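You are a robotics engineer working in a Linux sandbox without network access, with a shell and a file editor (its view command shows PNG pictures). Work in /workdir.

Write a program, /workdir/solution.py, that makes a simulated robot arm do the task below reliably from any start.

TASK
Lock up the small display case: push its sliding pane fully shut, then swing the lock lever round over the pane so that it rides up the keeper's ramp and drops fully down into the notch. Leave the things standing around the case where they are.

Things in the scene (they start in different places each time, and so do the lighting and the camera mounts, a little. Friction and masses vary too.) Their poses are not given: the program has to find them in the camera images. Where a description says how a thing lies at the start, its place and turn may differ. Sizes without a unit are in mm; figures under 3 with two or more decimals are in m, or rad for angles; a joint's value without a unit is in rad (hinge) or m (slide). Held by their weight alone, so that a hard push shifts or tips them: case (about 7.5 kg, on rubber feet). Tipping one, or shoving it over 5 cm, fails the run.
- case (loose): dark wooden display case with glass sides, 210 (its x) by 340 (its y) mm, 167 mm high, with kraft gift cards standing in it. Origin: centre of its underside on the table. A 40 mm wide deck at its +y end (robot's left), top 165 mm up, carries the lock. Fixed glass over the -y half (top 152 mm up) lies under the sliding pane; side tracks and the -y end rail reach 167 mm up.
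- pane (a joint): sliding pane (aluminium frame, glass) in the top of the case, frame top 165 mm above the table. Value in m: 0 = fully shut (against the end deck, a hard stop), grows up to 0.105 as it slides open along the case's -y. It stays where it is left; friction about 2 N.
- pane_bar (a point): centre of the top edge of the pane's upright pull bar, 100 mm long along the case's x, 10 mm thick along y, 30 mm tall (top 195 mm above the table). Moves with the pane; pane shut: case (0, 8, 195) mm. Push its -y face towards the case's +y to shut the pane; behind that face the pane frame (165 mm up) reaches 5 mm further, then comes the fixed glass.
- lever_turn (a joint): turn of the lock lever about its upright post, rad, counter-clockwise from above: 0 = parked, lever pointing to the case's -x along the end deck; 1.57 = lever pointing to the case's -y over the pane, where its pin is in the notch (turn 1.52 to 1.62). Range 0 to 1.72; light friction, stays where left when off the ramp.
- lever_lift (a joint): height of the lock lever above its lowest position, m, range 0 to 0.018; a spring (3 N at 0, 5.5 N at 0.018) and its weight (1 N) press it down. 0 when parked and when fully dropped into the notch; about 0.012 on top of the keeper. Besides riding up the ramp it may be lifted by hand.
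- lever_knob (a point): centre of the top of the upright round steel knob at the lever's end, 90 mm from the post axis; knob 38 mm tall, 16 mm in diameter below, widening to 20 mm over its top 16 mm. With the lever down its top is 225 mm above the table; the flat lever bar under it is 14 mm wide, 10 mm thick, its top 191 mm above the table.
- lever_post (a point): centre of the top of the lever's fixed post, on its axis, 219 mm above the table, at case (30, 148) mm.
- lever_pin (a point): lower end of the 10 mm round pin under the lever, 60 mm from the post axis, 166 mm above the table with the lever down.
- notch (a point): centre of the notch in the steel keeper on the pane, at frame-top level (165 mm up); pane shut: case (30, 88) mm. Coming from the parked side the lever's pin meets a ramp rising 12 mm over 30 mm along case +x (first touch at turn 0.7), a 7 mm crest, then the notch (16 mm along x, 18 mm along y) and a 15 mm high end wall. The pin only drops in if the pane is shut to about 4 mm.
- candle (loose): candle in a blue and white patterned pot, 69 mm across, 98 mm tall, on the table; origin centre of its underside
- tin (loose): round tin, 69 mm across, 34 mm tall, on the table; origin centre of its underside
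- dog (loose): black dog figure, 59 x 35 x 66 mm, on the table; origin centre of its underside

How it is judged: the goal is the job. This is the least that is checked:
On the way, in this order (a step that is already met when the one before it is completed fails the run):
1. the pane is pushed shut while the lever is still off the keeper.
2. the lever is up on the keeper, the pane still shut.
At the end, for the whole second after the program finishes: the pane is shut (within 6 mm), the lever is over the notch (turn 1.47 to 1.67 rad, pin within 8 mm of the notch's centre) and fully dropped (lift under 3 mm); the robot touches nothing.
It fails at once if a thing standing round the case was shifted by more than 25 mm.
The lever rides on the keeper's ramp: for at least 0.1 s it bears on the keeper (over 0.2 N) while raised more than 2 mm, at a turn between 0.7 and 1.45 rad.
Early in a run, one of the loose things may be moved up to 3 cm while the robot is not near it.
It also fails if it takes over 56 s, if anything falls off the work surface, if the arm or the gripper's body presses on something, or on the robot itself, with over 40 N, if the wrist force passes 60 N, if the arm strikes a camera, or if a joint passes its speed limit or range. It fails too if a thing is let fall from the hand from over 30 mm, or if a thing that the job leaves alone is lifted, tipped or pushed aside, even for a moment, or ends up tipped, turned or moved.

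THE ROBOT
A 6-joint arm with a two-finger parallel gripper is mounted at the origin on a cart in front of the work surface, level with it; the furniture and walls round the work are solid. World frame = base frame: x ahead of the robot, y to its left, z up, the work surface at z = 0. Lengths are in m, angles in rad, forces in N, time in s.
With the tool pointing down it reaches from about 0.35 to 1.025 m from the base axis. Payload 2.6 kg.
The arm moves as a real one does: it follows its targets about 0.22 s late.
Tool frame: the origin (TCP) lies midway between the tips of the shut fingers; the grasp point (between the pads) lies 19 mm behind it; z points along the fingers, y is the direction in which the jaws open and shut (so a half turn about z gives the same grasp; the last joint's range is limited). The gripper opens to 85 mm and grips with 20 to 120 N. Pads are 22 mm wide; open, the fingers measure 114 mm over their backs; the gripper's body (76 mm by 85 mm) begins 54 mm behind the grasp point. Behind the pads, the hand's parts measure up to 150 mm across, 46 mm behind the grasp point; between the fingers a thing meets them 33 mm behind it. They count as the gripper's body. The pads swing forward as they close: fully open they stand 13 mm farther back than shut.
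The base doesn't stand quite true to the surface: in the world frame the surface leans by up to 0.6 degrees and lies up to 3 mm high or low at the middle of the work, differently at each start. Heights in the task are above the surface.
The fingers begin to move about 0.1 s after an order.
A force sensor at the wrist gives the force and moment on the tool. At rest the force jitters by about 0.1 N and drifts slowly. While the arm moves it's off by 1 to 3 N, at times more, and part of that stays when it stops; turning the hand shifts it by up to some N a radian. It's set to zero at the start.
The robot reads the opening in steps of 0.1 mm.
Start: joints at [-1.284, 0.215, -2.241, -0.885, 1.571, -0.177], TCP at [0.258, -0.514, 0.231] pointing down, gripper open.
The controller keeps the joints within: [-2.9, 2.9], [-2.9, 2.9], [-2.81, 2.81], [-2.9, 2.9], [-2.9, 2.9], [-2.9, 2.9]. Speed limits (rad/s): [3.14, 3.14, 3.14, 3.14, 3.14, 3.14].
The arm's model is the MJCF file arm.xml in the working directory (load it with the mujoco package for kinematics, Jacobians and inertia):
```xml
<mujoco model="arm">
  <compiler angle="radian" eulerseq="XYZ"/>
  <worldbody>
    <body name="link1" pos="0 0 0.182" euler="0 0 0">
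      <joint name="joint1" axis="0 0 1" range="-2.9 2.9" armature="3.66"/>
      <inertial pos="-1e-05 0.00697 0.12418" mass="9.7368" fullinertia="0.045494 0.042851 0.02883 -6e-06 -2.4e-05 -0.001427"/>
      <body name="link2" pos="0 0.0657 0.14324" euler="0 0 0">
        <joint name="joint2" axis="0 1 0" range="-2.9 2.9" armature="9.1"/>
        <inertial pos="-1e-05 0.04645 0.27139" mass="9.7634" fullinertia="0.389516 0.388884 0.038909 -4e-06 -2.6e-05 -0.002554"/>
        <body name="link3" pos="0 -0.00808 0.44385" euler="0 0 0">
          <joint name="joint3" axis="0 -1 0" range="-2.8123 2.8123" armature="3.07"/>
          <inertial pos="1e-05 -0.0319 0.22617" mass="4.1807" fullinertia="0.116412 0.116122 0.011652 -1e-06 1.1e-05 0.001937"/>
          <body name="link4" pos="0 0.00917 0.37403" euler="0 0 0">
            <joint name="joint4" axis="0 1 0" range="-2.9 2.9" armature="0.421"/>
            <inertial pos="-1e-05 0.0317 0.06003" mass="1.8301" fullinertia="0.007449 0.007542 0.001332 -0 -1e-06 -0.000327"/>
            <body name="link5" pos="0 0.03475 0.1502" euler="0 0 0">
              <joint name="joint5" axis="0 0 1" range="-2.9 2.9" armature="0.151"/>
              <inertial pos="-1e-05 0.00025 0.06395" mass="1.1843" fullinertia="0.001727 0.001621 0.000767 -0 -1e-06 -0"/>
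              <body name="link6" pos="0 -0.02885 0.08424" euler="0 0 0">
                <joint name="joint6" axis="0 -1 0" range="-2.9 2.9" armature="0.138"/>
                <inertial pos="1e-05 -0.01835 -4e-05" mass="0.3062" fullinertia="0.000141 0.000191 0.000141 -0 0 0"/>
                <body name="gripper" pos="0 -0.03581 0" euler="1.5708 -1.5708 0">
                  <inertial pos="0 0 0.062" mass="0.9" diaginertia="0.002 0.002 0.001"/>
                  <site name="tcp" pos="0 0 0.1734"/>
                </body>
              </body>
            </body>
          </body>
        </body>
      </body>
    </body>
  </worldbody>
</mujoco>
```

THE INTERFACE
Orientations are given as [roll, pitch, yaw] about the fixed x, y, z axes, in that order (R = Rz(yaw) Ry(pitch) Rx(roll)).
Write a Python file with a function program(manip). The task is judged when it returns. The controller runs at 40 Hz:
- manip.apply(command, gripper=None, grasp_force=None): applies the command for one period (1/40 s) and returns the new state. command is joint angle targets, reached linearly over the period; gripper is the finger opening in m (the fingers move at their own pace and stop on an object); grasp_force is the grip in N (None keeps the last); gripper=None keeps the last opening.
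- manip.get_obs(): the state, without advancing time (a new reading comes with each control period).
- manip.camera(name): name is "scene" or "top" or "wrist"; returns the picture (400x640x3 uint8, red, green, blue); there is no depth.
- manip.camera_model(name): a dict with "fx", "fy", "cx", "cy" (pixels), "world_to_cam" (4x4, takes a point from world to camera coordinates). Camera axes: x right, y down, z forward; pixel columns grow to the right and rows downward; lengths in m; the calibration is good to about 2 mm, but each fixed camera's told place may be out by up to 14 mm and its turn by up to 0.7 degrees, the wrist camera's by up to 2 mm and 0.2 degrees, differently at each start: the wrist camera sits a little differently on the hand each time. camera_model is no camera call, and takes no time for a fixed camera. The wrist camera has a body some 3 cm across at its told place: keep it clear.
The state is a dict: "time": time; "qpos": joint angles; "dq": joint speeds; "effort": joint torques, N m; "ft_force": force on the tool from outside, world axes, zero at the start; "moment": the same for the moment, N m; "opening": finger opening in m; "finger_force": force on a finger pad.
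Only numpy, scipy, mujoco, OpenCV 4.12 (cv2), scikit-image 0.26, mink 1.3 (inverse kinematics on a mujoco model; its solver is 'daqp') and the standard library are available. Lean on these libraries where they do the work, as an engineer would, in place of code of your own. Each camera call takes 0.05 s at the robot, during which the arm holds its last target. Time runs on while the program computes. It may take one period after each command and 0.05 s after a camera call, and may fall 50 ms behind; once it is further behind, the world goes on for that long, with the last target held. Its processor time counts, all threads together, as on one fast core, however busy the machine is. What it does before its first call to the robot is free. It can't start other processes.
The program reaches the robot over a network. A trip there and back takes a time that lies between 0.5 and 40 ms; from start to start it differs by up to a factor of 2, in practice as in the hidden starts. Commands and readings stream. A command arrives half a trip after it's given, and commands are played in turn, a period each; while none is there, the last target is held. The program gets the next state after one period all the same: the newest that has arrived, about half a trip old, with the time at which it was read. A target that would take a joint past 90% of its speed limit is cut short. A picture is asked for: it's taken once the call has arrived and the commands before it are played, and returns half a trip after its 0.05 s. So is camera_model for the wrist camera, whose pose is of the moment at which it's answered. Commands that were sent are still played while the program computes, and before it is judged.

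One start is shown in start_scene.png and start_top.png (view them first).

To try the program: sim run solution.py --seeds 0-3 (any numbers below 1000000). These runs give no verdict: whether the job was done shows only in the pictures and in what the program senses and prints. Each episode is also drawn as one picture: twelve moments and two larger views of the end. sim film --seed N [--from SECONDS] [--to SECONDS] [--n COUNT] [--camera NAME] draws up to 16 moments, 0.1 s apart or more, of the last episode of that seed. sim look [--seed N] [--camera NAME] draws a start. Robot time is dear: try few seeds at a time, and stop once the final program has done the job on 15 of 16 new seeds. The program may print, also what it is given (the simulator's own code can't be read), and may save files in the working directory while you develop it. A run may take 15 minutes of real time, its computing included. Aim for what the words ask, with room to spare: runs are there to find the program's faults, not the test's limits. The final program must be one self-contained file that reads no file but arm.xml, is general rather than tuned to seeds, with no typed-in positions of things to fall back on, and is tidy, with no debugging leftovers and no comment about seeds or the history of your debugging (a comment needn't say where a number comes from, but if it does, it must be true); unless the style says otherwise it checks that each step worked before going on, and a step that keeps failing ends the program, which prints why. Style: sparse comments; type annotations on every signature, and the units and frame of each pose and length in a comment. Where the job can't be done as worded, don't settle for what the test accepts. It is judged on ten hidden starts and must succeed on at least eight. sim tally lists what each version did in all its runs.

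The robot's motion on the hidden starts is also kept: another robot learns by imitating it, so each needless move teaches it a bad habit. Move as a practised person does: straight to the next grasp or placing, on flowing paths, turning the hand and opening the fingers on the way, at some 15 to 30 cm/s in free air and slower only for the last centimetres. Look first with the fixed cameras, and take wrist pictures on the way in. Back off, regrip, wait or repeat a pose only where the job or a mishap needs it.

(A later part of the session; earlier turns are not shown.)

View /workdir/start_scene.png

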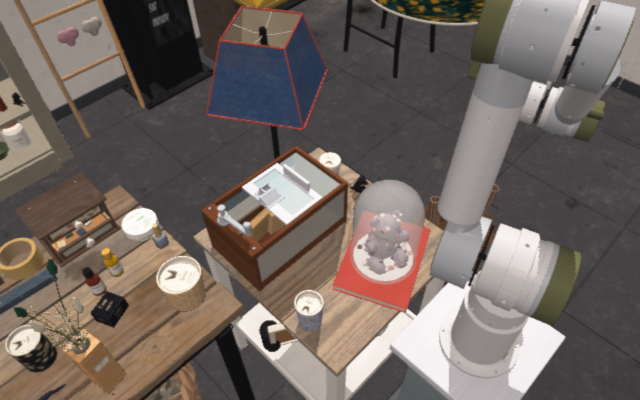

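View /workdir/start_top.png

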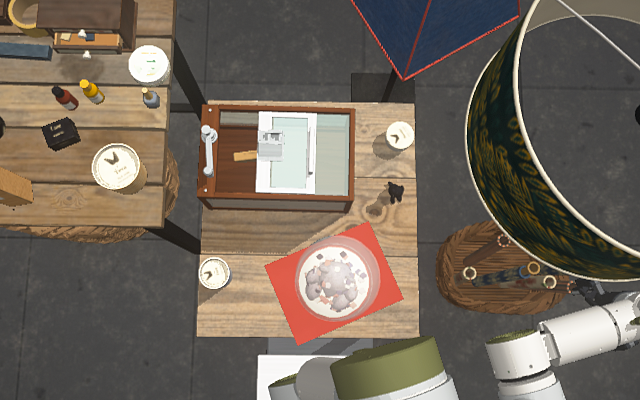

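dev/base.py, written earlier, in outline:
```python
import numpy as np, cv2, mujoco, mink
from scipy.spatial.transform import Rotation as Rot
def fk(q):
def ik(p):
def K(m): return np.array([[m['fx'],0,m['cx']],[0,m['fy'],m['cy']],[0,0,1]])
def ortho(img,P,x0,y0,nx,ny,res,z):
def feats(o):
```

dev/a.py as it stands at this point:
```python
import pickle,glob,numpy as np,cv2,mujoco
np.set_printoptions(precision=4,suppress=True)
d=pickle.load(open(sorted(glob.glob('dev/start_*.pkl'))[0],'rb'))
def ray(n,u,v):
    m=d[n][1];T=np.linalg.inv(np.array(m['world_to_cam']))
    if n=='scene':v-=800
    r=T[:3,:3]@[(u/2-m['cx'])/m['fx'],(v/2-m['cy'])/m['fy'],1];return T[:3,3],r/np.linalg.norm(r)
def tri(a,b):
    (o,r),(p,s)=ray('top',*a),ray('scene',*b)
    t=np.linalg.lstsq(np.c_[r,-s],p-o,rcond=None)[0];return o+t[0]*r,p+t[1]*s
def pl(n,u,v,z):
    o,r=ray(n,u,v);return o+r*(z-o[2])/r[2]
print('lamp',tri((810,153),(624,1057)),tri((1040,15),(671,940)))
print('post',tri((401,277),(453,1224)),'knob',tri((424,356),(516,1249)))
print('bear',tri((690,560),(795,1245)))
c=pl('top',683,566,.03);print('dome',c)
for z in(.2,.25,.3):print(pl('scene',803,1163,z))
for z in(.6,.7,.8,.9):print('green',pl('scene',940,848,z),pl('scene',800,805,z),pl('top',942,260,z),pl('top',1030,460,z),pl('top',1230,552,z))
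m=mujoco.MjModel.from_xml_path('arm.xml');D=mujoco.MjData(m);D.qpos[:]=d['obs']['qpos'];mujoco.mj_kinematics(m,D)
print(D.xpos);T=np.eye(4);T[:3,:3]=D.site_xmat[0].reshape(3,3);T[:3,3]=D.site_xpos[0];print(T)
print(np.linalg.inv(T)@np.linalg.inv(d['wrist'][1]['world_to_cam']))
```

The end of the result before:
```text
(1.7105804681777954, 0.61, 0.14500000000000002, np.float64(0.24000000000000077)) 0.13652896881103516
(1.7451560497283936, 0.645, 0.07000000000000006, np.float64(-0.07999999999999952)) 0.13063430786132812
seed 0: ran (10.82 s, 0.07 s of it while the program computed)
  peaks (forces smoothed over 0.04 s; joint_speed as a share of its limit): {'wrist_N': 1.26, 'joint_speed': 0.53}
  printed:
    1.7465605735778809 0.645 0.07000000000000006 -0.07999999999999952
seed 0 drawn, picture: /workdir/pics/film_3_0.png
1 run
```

```bash
cd /workdir; cat > dev/a.py <<'E'
import sys;sys.path.insert(0,'dev')
from base import *
import pickle,glob
np.set_printoptions(precision=4,suppress=True,linewidth=150)
d=pickle.load(open(glob.glob('dev/sur_*.pkl')[0],'rb'))
im=[p[0][...,::-1] for p in d['pics']]
cv2.imwrite('dev/z.png',np.vstack([np.hstack(im[i*3:i*3+3]) for i in range(3)]))
L=d['log']
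for p in d['pics'][:-1]: print(p[1]['time'],p[2]['time'],[L[p[3]+k][2]['time'] for k in range(3)])
for i in list(range(70,146,2)):
    p,q,o=L[i];print(i,o['time'],p[:3],fk(o['qpos'])[:3,3],o['dq'][0].round(3),o['ft_force'])
E
python dev/a.py
```

View /workdir/dev/z.png

View /workdir/pics/film_3_0.png

```text
2.1333 2.2 [2.225, 2.25, 2.275]
2.45 2.5167 [2.5417, 2.5667, 2.5917]
2.7667 2.8333 [2.8583, 2.8833, 2.9083]
3.0833 3.1417 [3.1667, 3.1917, 3.2167]
3.9417 4.0083 [4.0333, 4.0583, 4.0833]
4.6083 4.6667 [4.6917, 4.7167, 4.7417]
5.6167 5.6833 [5.7083, 5.7333, 5.7583]
7.3333 7.4 [7.425, 7.45, 7.475]
70 1.9083 [ 0.5436 -0.2246  0.2364] [ 0.505  -0.2744  0.2388] 0.512 [-1.088  -0.3575 -0.2063]
72 1.9583 [ 0.5512 -0.2137  0.2366] [ 0.514  -0.2632  0.239 ] 0.501 [-0.876  -0.7957 -0.2933]
74 2.0083 [ 0.5585 -0.203   0.2369] [ 0.5226 -0.252   0.2393] 0.492 [-1.2394 -0.457   0.0636]
76 2.0583 [ 0.5655 -0.1925  0.2371] [ 0.531  -0.2408  0.2395] 0.48 [-1.5878 -0.0868 -0.1776]
78 2.1083 [ 0.5721 -0.1822  0.2373] [ 0.539  -0.2298  0.2397] 0.468 [-1.5503  0.1506 -0.1617]
80 2.225 [ 0.5783 -0.1721  0.2376] [ 0.5565 -0.2045  0.2402] 0.43 [-2.0435 -0.0728  0.1913]
82 2.275 [ 0.5842 -0.1623  0.2378] [ 0.5628 -0.1948  0.2404] 0.34 [-0.7354  1.6975  0.1711]
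84 2.325 [ 0.5897 -0.1528  0.238 ] [ 0.5674 -0.1876  0.2405] 0.271 [-1.9458  0.0096 -0.0415]
86 2.375 [ 0.5949 -0.1436  0.2382] [ 0.5719 -0.1805  0.2405] 0.305 [-2.8317 -1.0632 -0.1965]
88 2.425 [ 0.5998 -0.1347  0.2384] [ 0.5767 -0.1724  0.2406] 0.323 [-2.1885 -0.2551 -0.6832]
90 2.5417 [ 0.6043 -0.1262  0.2386] [ 0.5885 -0.1527  0.2411] 0.329 [-2.8733 -0.3173 -0.2184]
92 2.5917 [ 0.6084 -0.1181  0.2387] [ 0.5929 -0.1447  0.2412] 0.262 [-2.1726  0.869  -0.2198]
94 2.6417 [ 0.6122 -0.1104  0.2389] [ 0.5963 -0.1388  0.2411] 0.201 [-2.0049 -0.2278 -0.1032]
96 2.6917 [ 0.6157 -0.1032  0.2391] [ 0.5996 -0.1334  0.2406] 0.226 [-2.6888 -1.1404 -0.3786]
98 2.7417 [ 0.6189 -0.0964  0.2392] [ 0.6031 -0.1269  0.2401] 0.248 [-2.1729  0.087  -1.0439]
100 2.8583 [ 0.6218 -0.0901  0.2393] [ 0.6115 -0.1113  0.2396] 0.245 [-2.2851 -0.4886  0.022 ]
102 2.9083 [ 0.6244 -0.0843  0.2395] [ 0.6146 -0.105   0.2395] 0.197 [-1.3868 -0.1655 -0.2902]
104 2.9583 [ 0.6266 -0.0791  0.2396] [ 0.6168 -0.1004  0.2394] 0.148 [-2.4236 -0.3274  0.0856]
106 3.0083 [ 0.6286 -0.0744  0.2397] [ 0.6189 -0.0961  0.2393] 0.163 [-3.073  -1.6123 -0.0849]
108 3.0583 [ 0.6303 -0.0703  0.2398] [ 0.6211 -0.0912  0.2392] 0.173 [-1.9537 -0.5736 -0.0067]
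110 3.1667 [ 0.6317 -0.0669  0.2398] [ 0.6258 -0.081   0.2395] 0.158 [-2.471  -0.4343 -0.6804]
112 3.2167 [ 0.6329 -0.064   0.2399] [ 0.6276 -0.0767  0.2396] 0.13 [-2.1676 -0.4533  0.3657]
114 3.2667 [ 0.6337 -0.0619  0.24  ] [ 0.6289 -0.0736  0.2396] 0.096 [-2.2591 -0.3818  0.2674]
116 3.3167 [ 0.6343 -0.0604  0.24  ] [ 0.63   -0.0709  0.2396] 0.094 [-2.2867 -1.3326 -0.1889]
118 3.3667 [ 0.6346 -0.0597  0.24  ] [ 0.6311 -0.0682  0.2397] 0.09 [-2.6459 -1.3403 -0.2037]
120 3.4167 [ 0.6346 -0.0596  0.24  ] [ 0.6321 -0.0658  0.2398] 0.075 [-2.6819 -0.5556 -0.1918]
122 3.4667 [ 0.6346 -0.0596  0.24  ] [ 0.6329 -0.0638  0.2398] 0.059 [-2.8345 -0.0533 -0.0787]
124 3.5167 [ 0.6346 -0.0596  0.24  ] [ 0.6335 -0.0623  0.2399] 0.042 [-2.4707 -0.228  -0.4432]
126 3.5667 [ 0.6346 -0.0596  0.24  ] [ 0.6339 -0.0614  0.2399] 0.024 [-2.5383 -0.7946 -0.1616]
128 3.6167 [ 0.6346 -0.0596  0.24  ] [ 0.6341 -0.0608  0.2399] 0.016 [-2.6202 -0.8162 -0.6116]
130 3.6667 [ 0.6346 -0.0596  0.24  ] [ 0.6343 -0.0604  0.2399] 0.01 [-2.4534 -0.7957 -0.4835]
132 3.7167 [ 0.6346 -0.0596  0.24  ] [ 0.6344 -0.0602  0.2399] 0.006 [-2.5561 -0.5735 -0.5485]
134 3.7667 [ 0.6346 -0.0596  0.24  ] [ 0.6344 -0.06    0.24  ] 0.004 [-2.5384 -0.7604 -0.4075]
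136 3.8167 [ 0.6346 -0.0596  0.24  ] [ 0.6345 -0.0599  0.24  ] 0.002 [-2.2445 -0.6922 -0.2974]
138 3.8667 [ 0.6346 -0.0596  0.24  ] [ 0.6345 -0.0599  0.24  ] 0.002 [-2.5541 -0.9501 -0.448 ]
140 3.9167 [ 0.6346 -0.0596  0.24  ] [ 0.6345 -0.0598  0.24  ] 0.001 [-2.5559 -0.7636 -0.5761]
142 4.0333 [ 0.6346 -0.0593  0.24  ] [ 0.6346 -0.0597  0.24  ] 0.002 [-2.7792 -0.6237 -0.1474]
144 4.0833 [ 0.6348 -0.0575  0.2401] [ 0.6346 -0.0597  0.24  ] 0.001 [-2.7205 -0.7601 -0.3041]
```

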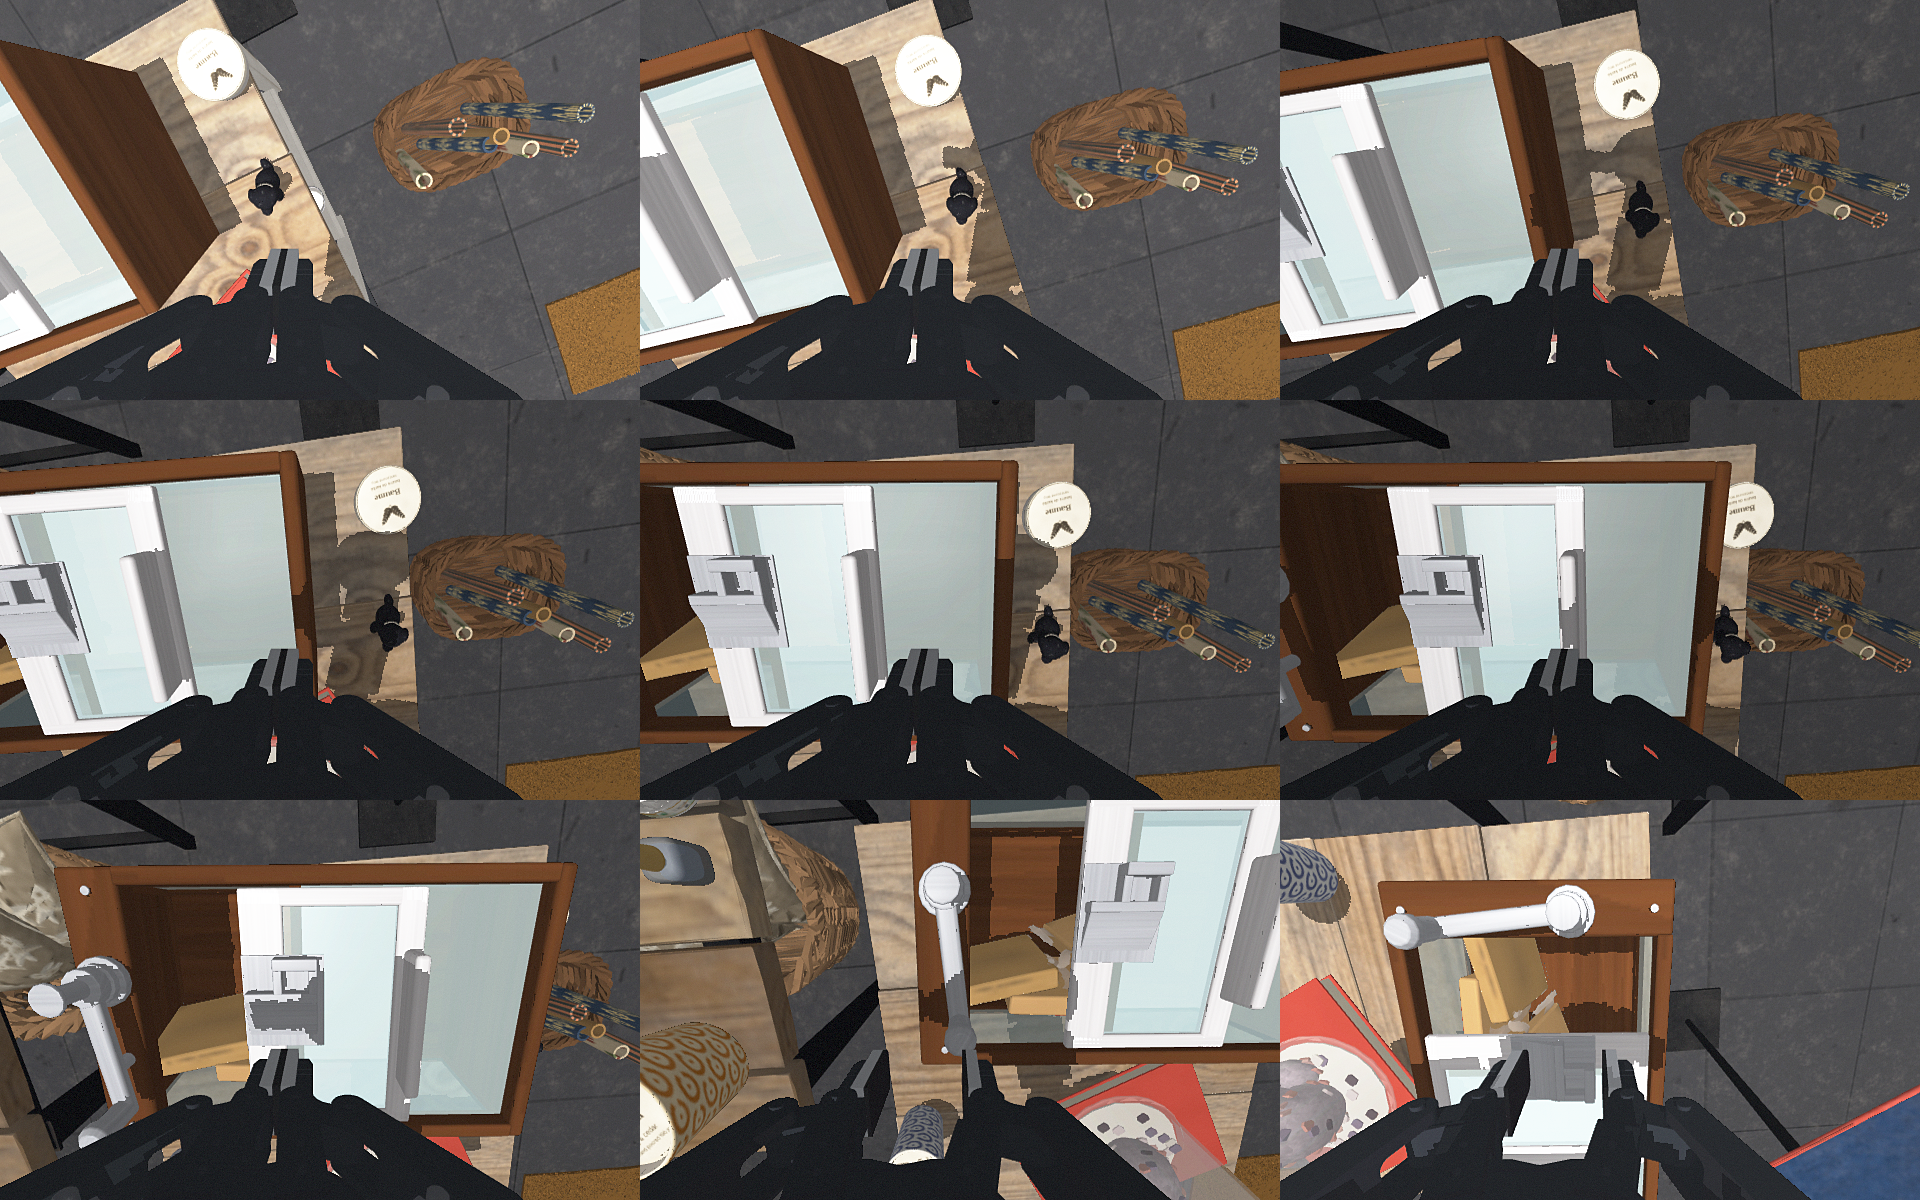

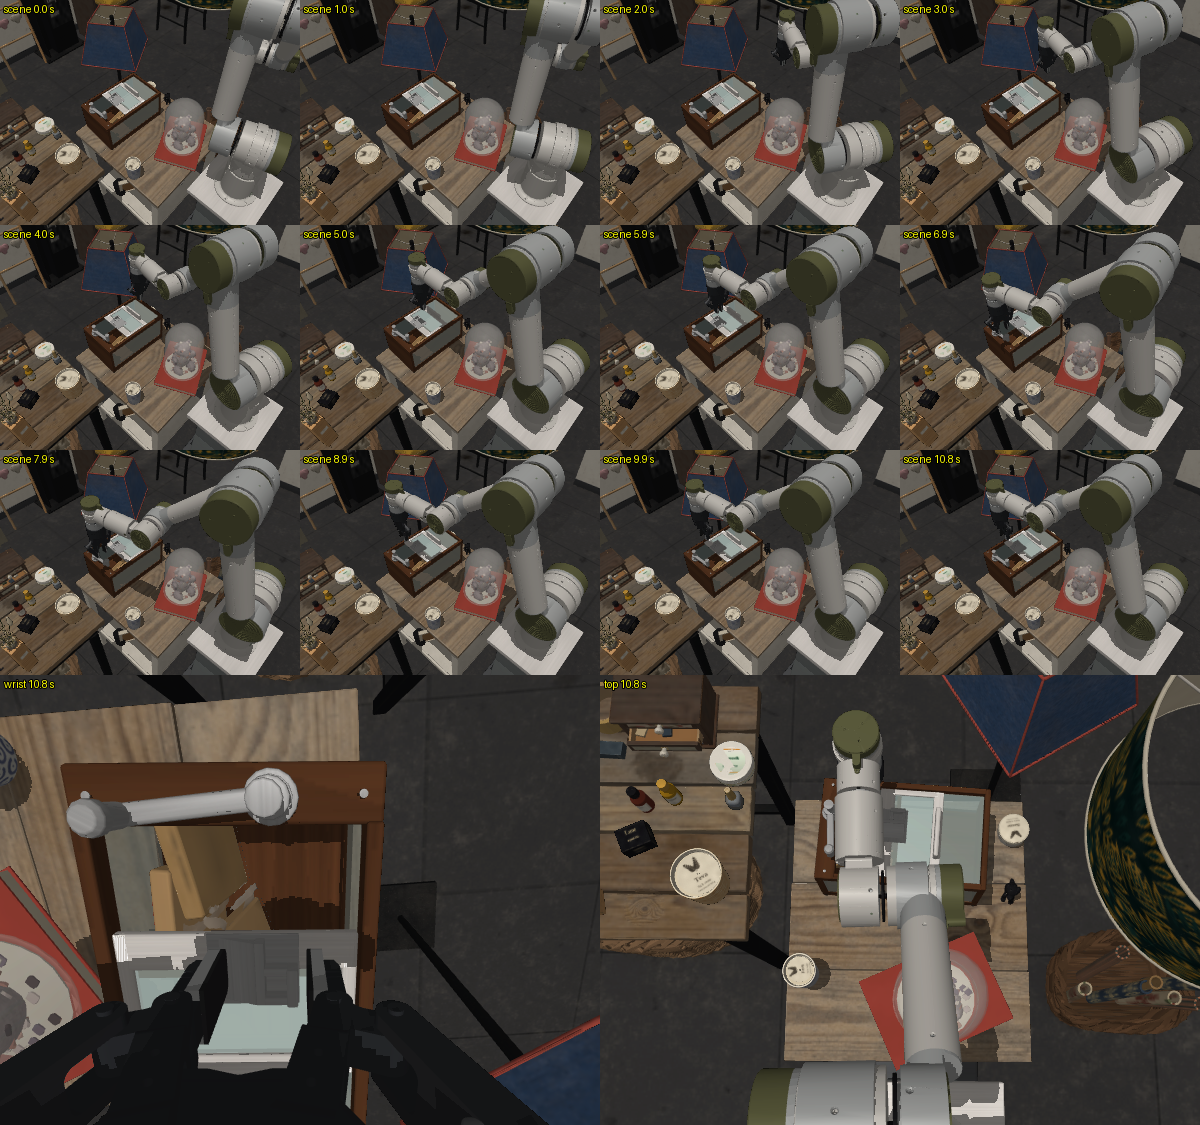

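```bash
cd /workdir; cat > dev/a.py <<'E'
import sys;sys.path.insert(0,'dev')
from base import *
import pickle,glob
np.set_printoptions(precision=4,suppress=True,linewidth=150)
d=pickle.load(open(glob.glob('dev/sur_*.pkl')[0],'rb'))
HE=np.array(d['wm']['world_to_cam'])@fk(d['q0'])
cx,cy,a=d['c'];C=np.eye(4);C[:3,:3]=Rot.from_euler('z',a).as_matrix();C[:2,3]=cx,cy
out=[]
for i in(4,6,7,8):
    im,t0,t1,_=d['pics'][i]
    P=K(d['wm'])@(HE@np.linalg.inv(fk(t1['qpos']))@C)[:3]
    o=ortho(im,P,.15,.2,750,1000,-.0004,.166)[...,::-1].copy()
    for k in range(0,1000,25):
        o[:8 if k%125 else 20,k]=(0,255,0)
        if k<750:o[k,:8 if k%125 else 20]=(0,255,0)
    out.append(o)
cv2.imwrite('dev/z.png',np.vstack([np.hstack(out[:2]),np.hstack(out[2:])]))
E
python dev/a.py
```

View /workdir/dev/z.png

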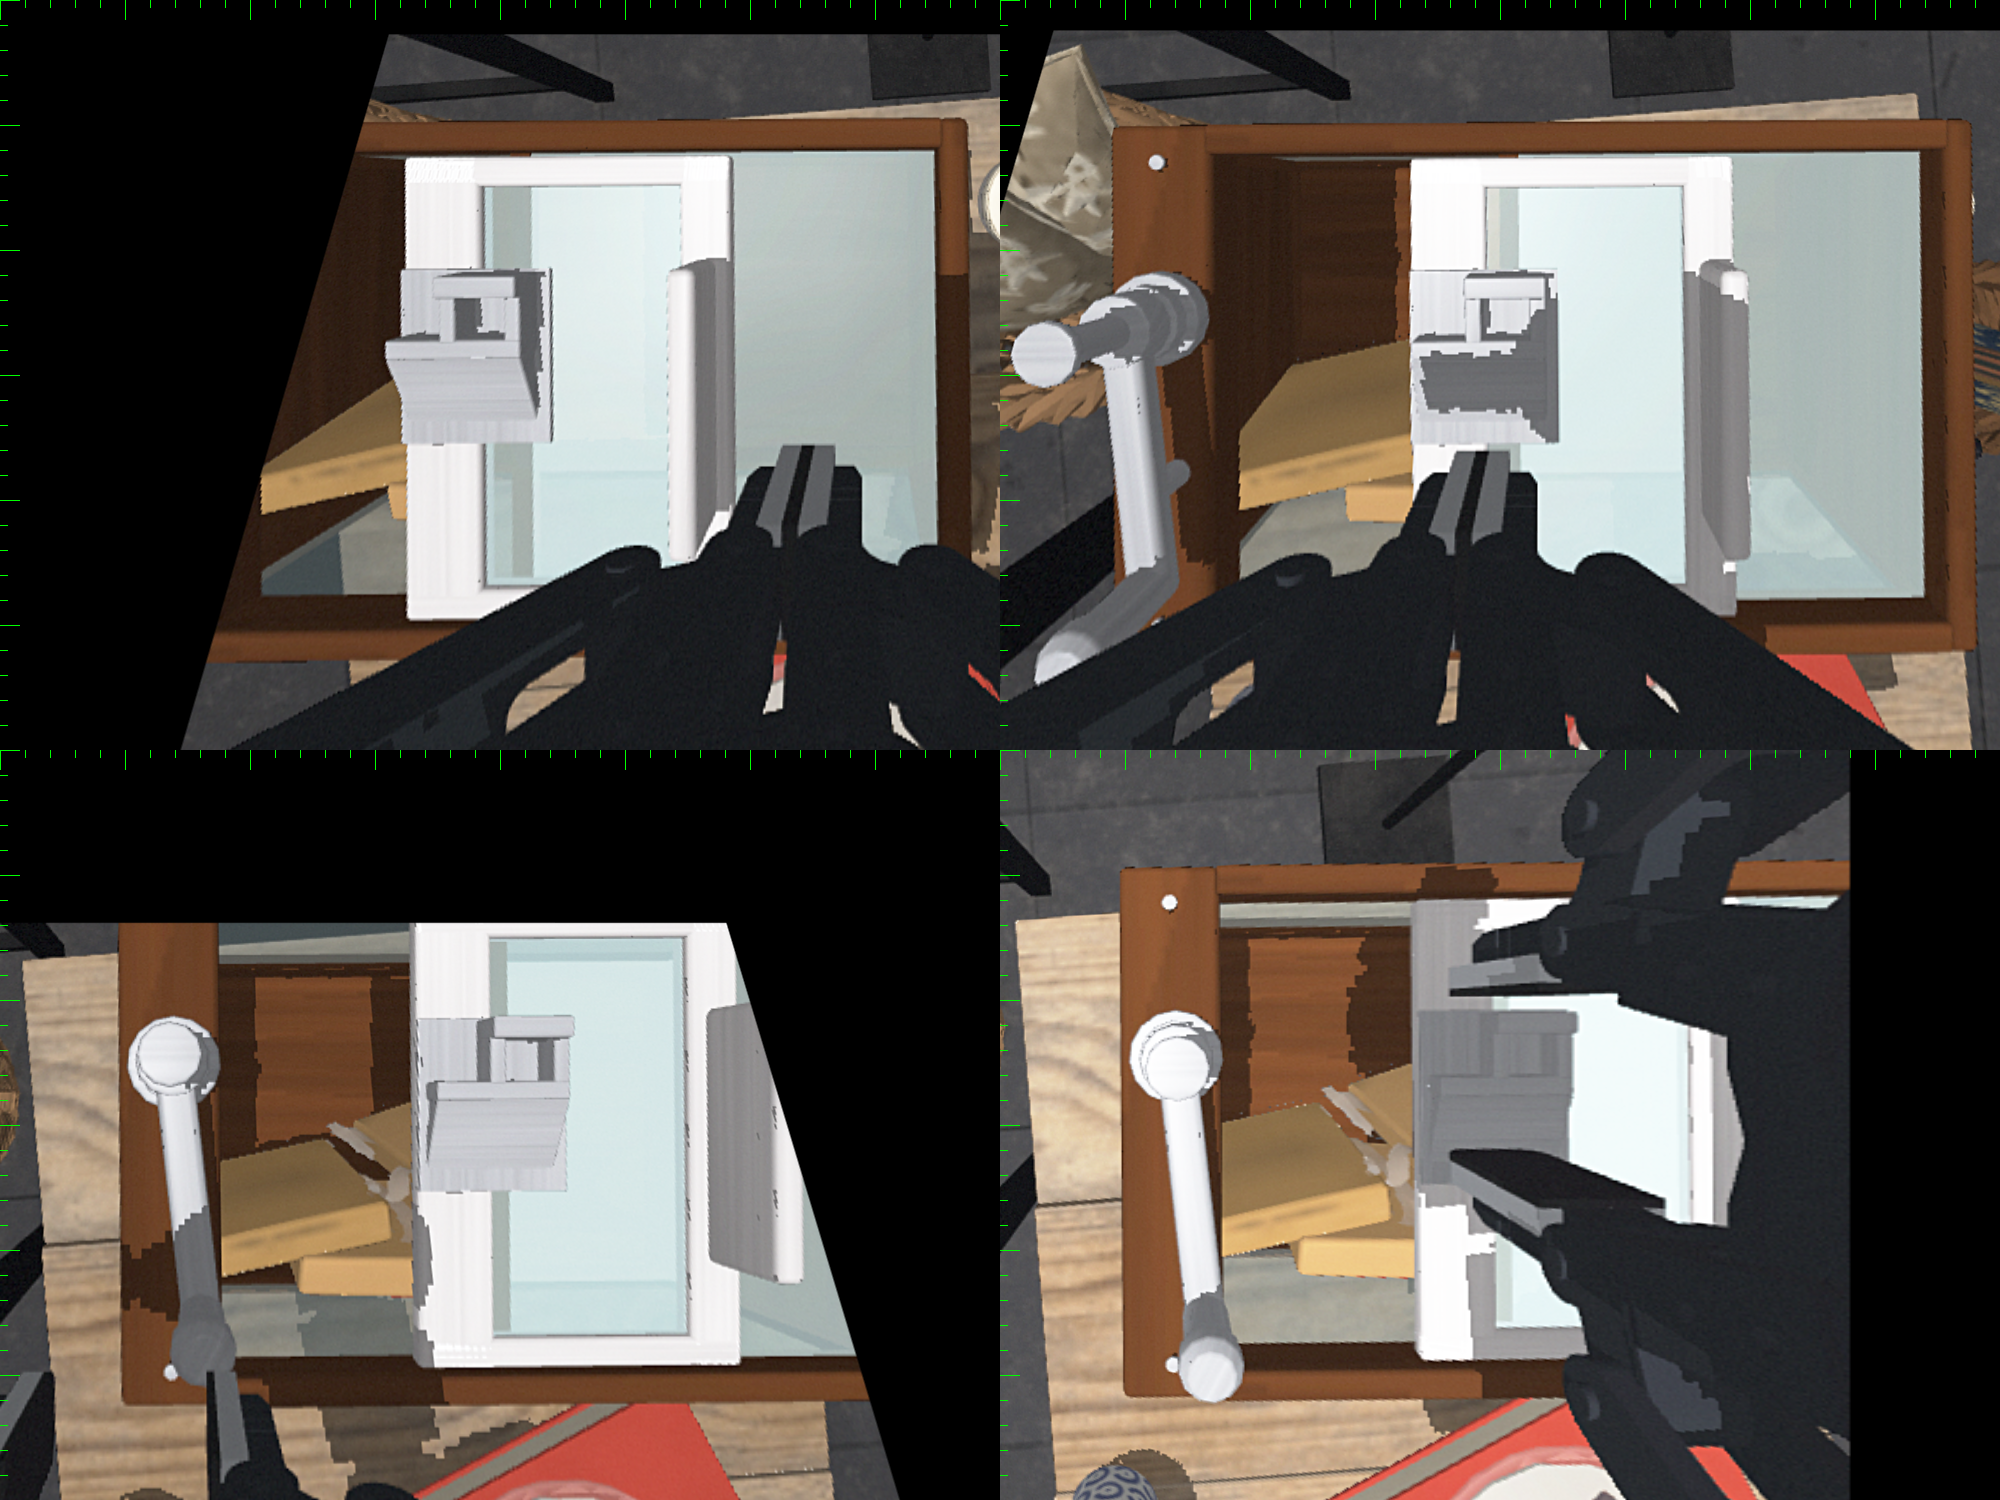

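```bash
cd /workdir; cat > dev/p1.py <<'E'
"""Shut the display case's sliding pane and swing its lock lever into the notch.

Lengths are in m, angles in rad, forces in N and times in s. A pose is (x, y, z, yaw); a hand
pose is that of the TCP, pointing down, with the jaws opening along the y axis turned by yaw.
"""
from collections import deque
from typing import Any, Callable, NamedTuple, Optional

import cv2
import mink
import mujoco
import numpy as np
from numpy.typing import ArrayLike
from scipy.ndimage import gaussian_filter1d, map_coordinates
from scipy.optimize import least_squares

cv2.setNumThreads(1)

# The case, m, case frame.
HALF_X, HALF_Y = 0.105, 0.170
INNER_X, INNER_Y, DECK_Y = 0.093, -0.158, 0.130
RAIL_Z, DECK_Z, GLASS_Z = 0.167, 0.165, 0.152
PANE_HALF_X, PANE_TRAVEL = 0.092, 0.105
BAR_FACE_Y = 0.003  # with the pane shut
POST_X, POST_Y = 0.030, 0.148
LEVER_LENGTH, LEVER_MID_Z = 0.090, 0.186
KNOB_RADIUS, KNOB_TOP_Z = 0.010, 0.225

# Outline of the fingers in the wrist picture, pixels, for openings up to JAW_GAP.
FINGER_OUTLINE = np.array([(0, 372), (145, 280), (192, 238), (355, 238), (395, 282), (580, 400), (0, 400)])


class StepFailed(Exception):
    """A step of the job did not work."""


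class Case(NamedTuple):
    pose: np.ndarray  # world frame, m and rad
    pane: float  # how far the pane is open, m


def to_world(frame: np.ndarray, points: ArrayLike) -> np.ndarray:
    """Take points (..., 3), m, from the frame with the given world pose to the world frame."""
    c, s = np.cos(frame[3]), np.sin(frame[3])
    return np.asarray(points) @ np.array([[c, s, 0], [-s, c, 0], [0, 0, 1]]) + frame[:3]


def xyz(x: ArrayLike, y: ArrayLike, z: ArrayLike) -> np.ndarray:
    return np.stack(np.broadcast_arrays(x, y, z), axis=-1)


def lever_point(turn: ArrayLike, along: ArrayLike, ahead: ArrayLike, z: ArrayLike) -> np.ndarray:
    """Case-frame points, m, `along` the lever from its post and `ahead` of it in its swing."""
    c, s = np.cos(turn), np.sin(turn)
    return xyz(POST_X - along * c + ahead * s, POST_Y - along * s - ahead * c, z)


class View:
    """A picture with its camera; `world_to_cam` is 4x4, m."""

    def __init__(self, rgb: np.ndarray, model: dict, world_to_cam: np.ndarray, on_hand: bool) -> None:
        lens = np.array([[model["fx"], 0, model["cx"]], [0, model["fy"], model["cy"]], [0, 0, 1]])
        self.projection = lens @ world_to_cam[:3]
        self.eye = np.linalg.inv(world_to_cam)[:3, 3]  # world frame, m
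        self.clear = np.ones(rgb.shape[:2], np.float32)
        if on_hand:
            cv2.fillPoly(self.clear, [FINGER_OUTLINE], 0)
        red, green, blue = cv2.split(rgb.astype(np.float32))
        total = red + green + blue + 10
        self.grey = total / 3
        # Colour ratios hold up in shadow. "Pale" is metal or glass.
        self.wood = np.clip(((red - green) / total - 0.06) / 0.12, 0, 1) * self.clear
        self.pale = ((np.abs(red - blue) < 0.1 * total) & (self.grey > 85)) * self.clear

    def pixels(self, points: np.ndarray) -> np.ndarray:
        """Project world points (..., 3), m."""
        p = points @ self.projection[:, :3].T + self.projection[:, 3]
        return p[..., :2] / p[..., 2:]

    def sample(self, layer: np.ndarray, points: np.ndarray) -> np.ndarray:
        """Read a layer at world points (..., 3), m; 0 outside the picture."""
        p = self.pixels(points)
        return map_coordinates(layer, [p[..., 1], p[..., 0]], order=1)


def match_case(view: View, guess: np.ndarray, reach: float, swing: float) -> np.ndarray:
    """Rough world pose of the case, within `reach` (m) and `swing` (rad) of a world pose."""
    cell, half = 0.005, 41  # m, cells
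    span = round(reach / cell)
    axis = np.arange(-half - span, half + span + 1) * cell
    plane = to_world(guess, xyz(axis[:, None], axis, DECK_Z))
    seen = np.dstack([view.sample(view.wood, plane), view.sample(view.pale, plane)])
    patch = xyz(axis[span:-span, None], axis[span:-span], 0)
    matches = []
    for yaw in np.arange(-swing, swing + 0.01, 0.04):
        x, y, _ = np.moveaxis(to_world(np.array([0, 0, 0, -yaw]), patch), -1, 0)
        inside = (abs(x) < INNER_X) & (y > INNER_Y) & (y < DECK_Y)
        rim = (abs(x) < HALF_X) & (abs(y) < HALF_Y) & ~inside
        glazed = inside & (y < DECK_Y - PANE_TRAVEL)
        template = np.dstack([2.0 * rim - glazed, 1.0 * glazed - rim]).astype(np.float32)
        _, score, _, (col, row) = cv2.minMaxLoc(cv2.matchTemplate(seen, template, cv2.TM_CCORR))
        matches.append((score, (row - span) * cell, (col - span) * cell, yaw))
    _, dx, dy, yaw = max(matches)
    return np.append(to_world(guess, (dx, dy, 0)), guess[3] + yaw)


def measure_pane(view: View, pose: np.ndarray) -> float:
    """How far the pane is open, m, given the case's world pose."""
    y = np.arange(0.0, DECK_Y + 0.012, 0.0005)
    x = np.r_[np.linspace(-0.060, -0.028, 12), np.linspace(0.052, 0.060, 4)]
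    points = to_world(pose, xyz(x[:, None], y, DECK_Z))
    paleness = view.sample(view.pale, points) - 0.5 * view.sample(view.clear, points)
    return DECK_Y - float(np.median(y[np.cumsum(paleness, axis=1).argmax(axis=1)]))


def wood_edges(case: Case, eye: np.ndarray) -> tuple[np.ndarray, np.ndarray]:
    """Case-frame points (m) and outward normals of the wood's outline, seen from a world point."""
    ex, ey, _ = to_world(np.array([0, 0, 0, -case.pose[3]]), eye - case.pose[:3])
    end_z = GLASS_Z if ey > INNER_Y else RAIL_Z
    lines = [((-0.085, INNER_Y, end_z), (0.085, INNER_Y, end_z), (0, 1, 0))]
    for side, top_z in ((-1, RAIL_Z), (1, DECK_Z)):
        x, z = side * INNER_X, GLASS_Z if side * ex < INNER_X else RAIL_Z
        lines.append(((x, INNER_Y + 0.008, z), (x, -case.pane - 0.015, z), (-side, 0, 0)))
        x, front = side * PANE_HALF_X, DECK_Y - case.pane
        lines.append(((x, front - 0.120, DECK_Z), (x, front - 0.010, DECK_Z), (-side, 0, 0)))
        if side * ex < HALF_X:
            lines.append(((side * HALF_X, -0.16, RAIL_Z), (side * HALF_X, 0.16, RAIL_Z), (side, 0, 0)))
        if side * ey < HALF_Y:
            lines.append(((-0.095, side * HALF_Y, top_z), (0.095, side * HALF_Y, top_z), (0, side, 0)))
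    count = 24
    return (np.vstack([np.linspace(a, b, count) for a, b, _ in lines]),
            np.repeat([normal for _, _, normal in lines], count, axis=0))


def fit_edges(view: View, case: Case, reach: float, z_slack: float) -> tuple[np.ndarray, float]:
    """Fit the case's world pose to edges within `reach` (m); also give the share that agrees."""
    points, normals = wood_edges(case, view.eye)
    offsets = np.linspace(-reach, reach, 41)[:, None]
    scans = to_world(case.pose, points[:, None] + offsets * normals[:, None])
    wood = view.sample(view.wood, scans)
    steepest = gaussian_filter1d(wood, 2.0, axis=1, order=1, mode="nearest").argmin(axis=1)
    visible = view.sample(view.clear, scans).min(axis=1) > 0.99
    used = np.flatnonzero(visible & (np.ptp(wood, axis=1) > 0.35))
    if len(used) < 30:
        return case.pose, 0.0
    found = view.pixels(scans[used, steepest[used]])
    points, tangents = points[used], np.cross(normals[used], (0, 0, 0.001))
    run = view.pixels(to_world(case.pose, points + tangents)) - view.pixels(to_world(case.pose, points))
    across = run[:, ::-1] * (1, -1) / np.linalg.norm(run, axis=1, keepdims=True)
    slack = np.array([0.005, 0.005, z_slack, 0.03])

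    def misfit(change: np.ndarray) -> np.ndarray:
        miss = view.pixels(to_world(case.pose + change * slack, points)) - found
        return np.r_[(miss * across).sum(axis=1), change]

    fit = least_squares(misfit, np.zeros(4), loss="soft_l1", f_scale=0.7, max_nfev=25, ftol=1e-4)
    return case.pose + fit.x * slack, float((abs(fit.fun[:-4]) < 2).sum() / visible.sum())


def locate_case(view: View, known: Optional[Case]) -> Optional[Case]:
    """Find the case near where it was, or else anywhere ahead of the robot."""
    if known is None:
        pose = match_case(view, np.array([0.65, 0, 0, 0]), 0.35, 0.6)
        pane, z_slack = measure_pane(view, pose), 1e-5
    else:
        pose = match_case(view, known.pose, 0.05, 0.12)
        pane, z_slack = known.pane, 0.002
    for reach in (0.010, 0.005):
        pose, agreement = fit_edges(view, Case(pose, pane), reach, z_slack)
    if agreement < 0.6:
        return None
    return Case(pose, measure_pane(view, pose) if known is None else pane)


def measure_parked_lever(view: View, pose: np.ndarray) -> float:
    """Turn of the lever, rad, while wood lies behind it, given the case's world pose."""
    turns = np.arange(-0.1, 0.7, 0.005)[:, None, None]
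    along = np.linspace(0.024, 0.074, 26)[:, None]

    def paleness(ahead: np.ndarray) -> np.ndarray:
        points = to_world(pose, lever_point(turns, along, ahead, LEVER_MID_Z))
        return view.sample(view.pale, points).mean(axis=(1, 2))

    flanks = np.array([-0.011, -0.0095, -0.008, 0.008, 0.0095, 0.011])
    contrast = paleness(np.linspace(-0.007, 0.007, 9)) - 0.5 * paleness(flanks)
    return float(turns.ravel()[gaussian_filter1d(contrast, 2).argmax()])
E
cat > dev/a.py <<'E'
import sys;sys.path.insert(0,'dev')
from base import fk
from p1 import *
import p1,pickle,glob,time
np.set_printoptions(precision=4,suppress=True,linewidth=150)
of=p1.fit_edges
def f(*a):
    r=of(*a);f.a=r[1];return r
p1.fit_edges=f
d=pickle.load(open(glob.glob('dev/sur_*.pkl')[0],'rb'))
HE=np.array(d['wm']['world_to_cam'])@fk(d['q0'])
t=time.time();v=View(*d['top'],np.array(d['top'][1]['world_to_cam']),False);c=locate_case(v,None);print(c,f.a,measure_parked_lever(v,c.pose),time.time()-t)
for dt in(0,.025,.05):
  print(dt)
  for im,t0,t1,_ in d['pics']:
    t=time.time();v=View(im,d['wm'],HE@np.linalg.inv(fk(t1['qpos']-dt*t1['dq'])),True)
    k=locate_case(v,Case(c.pose+[.02,-.025,0,.05],c.pane));t=time.time()-t
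    print(k and k.pose,round(f.a,2),k and (round(measure_pane(v,k.pose),4),round(measure_parked_lever(v,k.pose),3)),round(t,3))
E
OMP_NUM_THREADS=1 python dev/a.py
```

```text
Case(pose=array([ 0.6477,  0.0689,  0.    , -0.0746]), pane=0.07650000000000001) 1.0 0.07000000000000015 0.24498367309570312
0
None 0.0 None 0.033
[ 0.6385  0.0782  0.0043 -0.0547] 0.92 (0.13, -0.1) 0.037
[ 0.6373  0.0763  0.0024 -0.0464] 0.97 (0.0872, -0.1) 0.033
[ 0.6376  0.0731  0.0037 -0.0582] 0.99 (0.0755, -0.1) 0.037
[ 0.6413  0.0512 -0.0071 -0.0716] 0.95 (0.0665, 0.64) 0.037
[ 0.6417  0.0568 -0.0067 -0.0713] 0.96 (0.067, 0.04) 0.039
[ 0.6399  0.0533  0.0036 -0.0702] 0.94 (0.13, 0.06) 0.025
None 0.54 None 0.027
[ 0.6425  0.0515  0.0028 -0.0719] 0.98 (0.075, 0.1) 0.027
0.025
[ 0.6375  0.0789 -0.     -0.0629] 1.0 (0.13, -0.1) 0.023
[ 0.6383  0.0734  0.0042 -0.0642] 0.98 (0.13, -0.1) 0.027
[ 0.6371  0.0727  0.0022 -0.0547] 0.98 (0.0872, -0.1) 0.026
[ 0.6373  0.0708  0.0037 -0.0637] 0.97 (0.0755, -0.1) 0.033
[ 0.6412  0.0512 -0.007  -0.0716] 0.95 (0.0665, 0.64) 0.036
[ 0.6409  0.0539 -0.0023 -0.0701] 0.95 (0.072, 0.135) 0.029
[ 0.6399  0.0532  0.0036 -0.0702] 0.94 (0.13, 0.06) 0.025
None 0.54 None 0.039
[ 0.6425  0.0516  0.003  -0.0721] 0.98 (0.075, 0.1) 0.03
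0.05
None 0.0 None 0.017
[ 0.638   0.0686  0.0039 -0.0731] 0.96 (0.13, -0.1) 0.032
[ 0.6369  0.0691  0.0021 -0.0623] 0.97 (0.0872, -0.1) 0.035
[ 0.6371  0.0684  0.0038 -0.069 ] 0.97 (0.0755, -0.1) 0.036
[ 0.6412  0.0512 -0.007  -0.0717] 0.95 (0.0665, 0.64) 0.04
[ 0.6403  0.0494 -0.0023 -0.0699] 0.96 (0.072, 0.14) 0.037
[ 0.6399  0.0532  0.0036 -0.0703] 0.94 (0.13, 0.06) 0.04
None 0.54 None 0.044
[ 0.6425  0.0517  0.0031 -0.0718] 0.98 (0.075, 0.1) 0.042
```

```bash
cd /workdir; cat >> dev/a.py <<'E'
out=[]
for im,t0,t1,_ in d['pics']:
    v=View(im,d['wm'],HE@np.linalg.inv(fk(t1['qpos']-.05*t1['dq'])),True);o=im[...,::-1].copy()
    p=match_case(v,c.pose,.05,.12);print(p)
    for col,r in(((0,0,255),.01),(None,.005),((0,255,0),0)):
        if col:
            for u in v.pixels(to_world(p,wood_edges(Case(p,c.pane),v.eye)[0])):cv2.circle(o,tuple(np.round(u).astype(int).tolist()),1,col,-1)
        if r:p,_=of(v,Case(p,c.pane),r,.002)
    out.append(o)
cv2.imwrite('dev/z.png',np.vstack([np.hstack(out[i*3:i*3+3]) for i in range(3)]))
E
OMP_NUM_THREADS=1 python dev/a.py | tail -9
```

View /workdir/dev/z.png

```text
[ 0.6431  0.0743  0.     -0.1146]
[ 0.6328  0.07    0.     -0.0346]
[ 0.6377  0.0696  0.     -0.0746]
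[ 0.6377  0.0696  0.     -0.0746]
[ 0.6416  0.0543  0.     -0.0746]
[ 0.6412  0.0493  0.     -0.0746]
[ 0.642   0.0593  0.     -0.0746]
[ 0.6381  0.0746  0.     -0.0746]
[ 0.6366  0.0547  0.     -0.1146]
```

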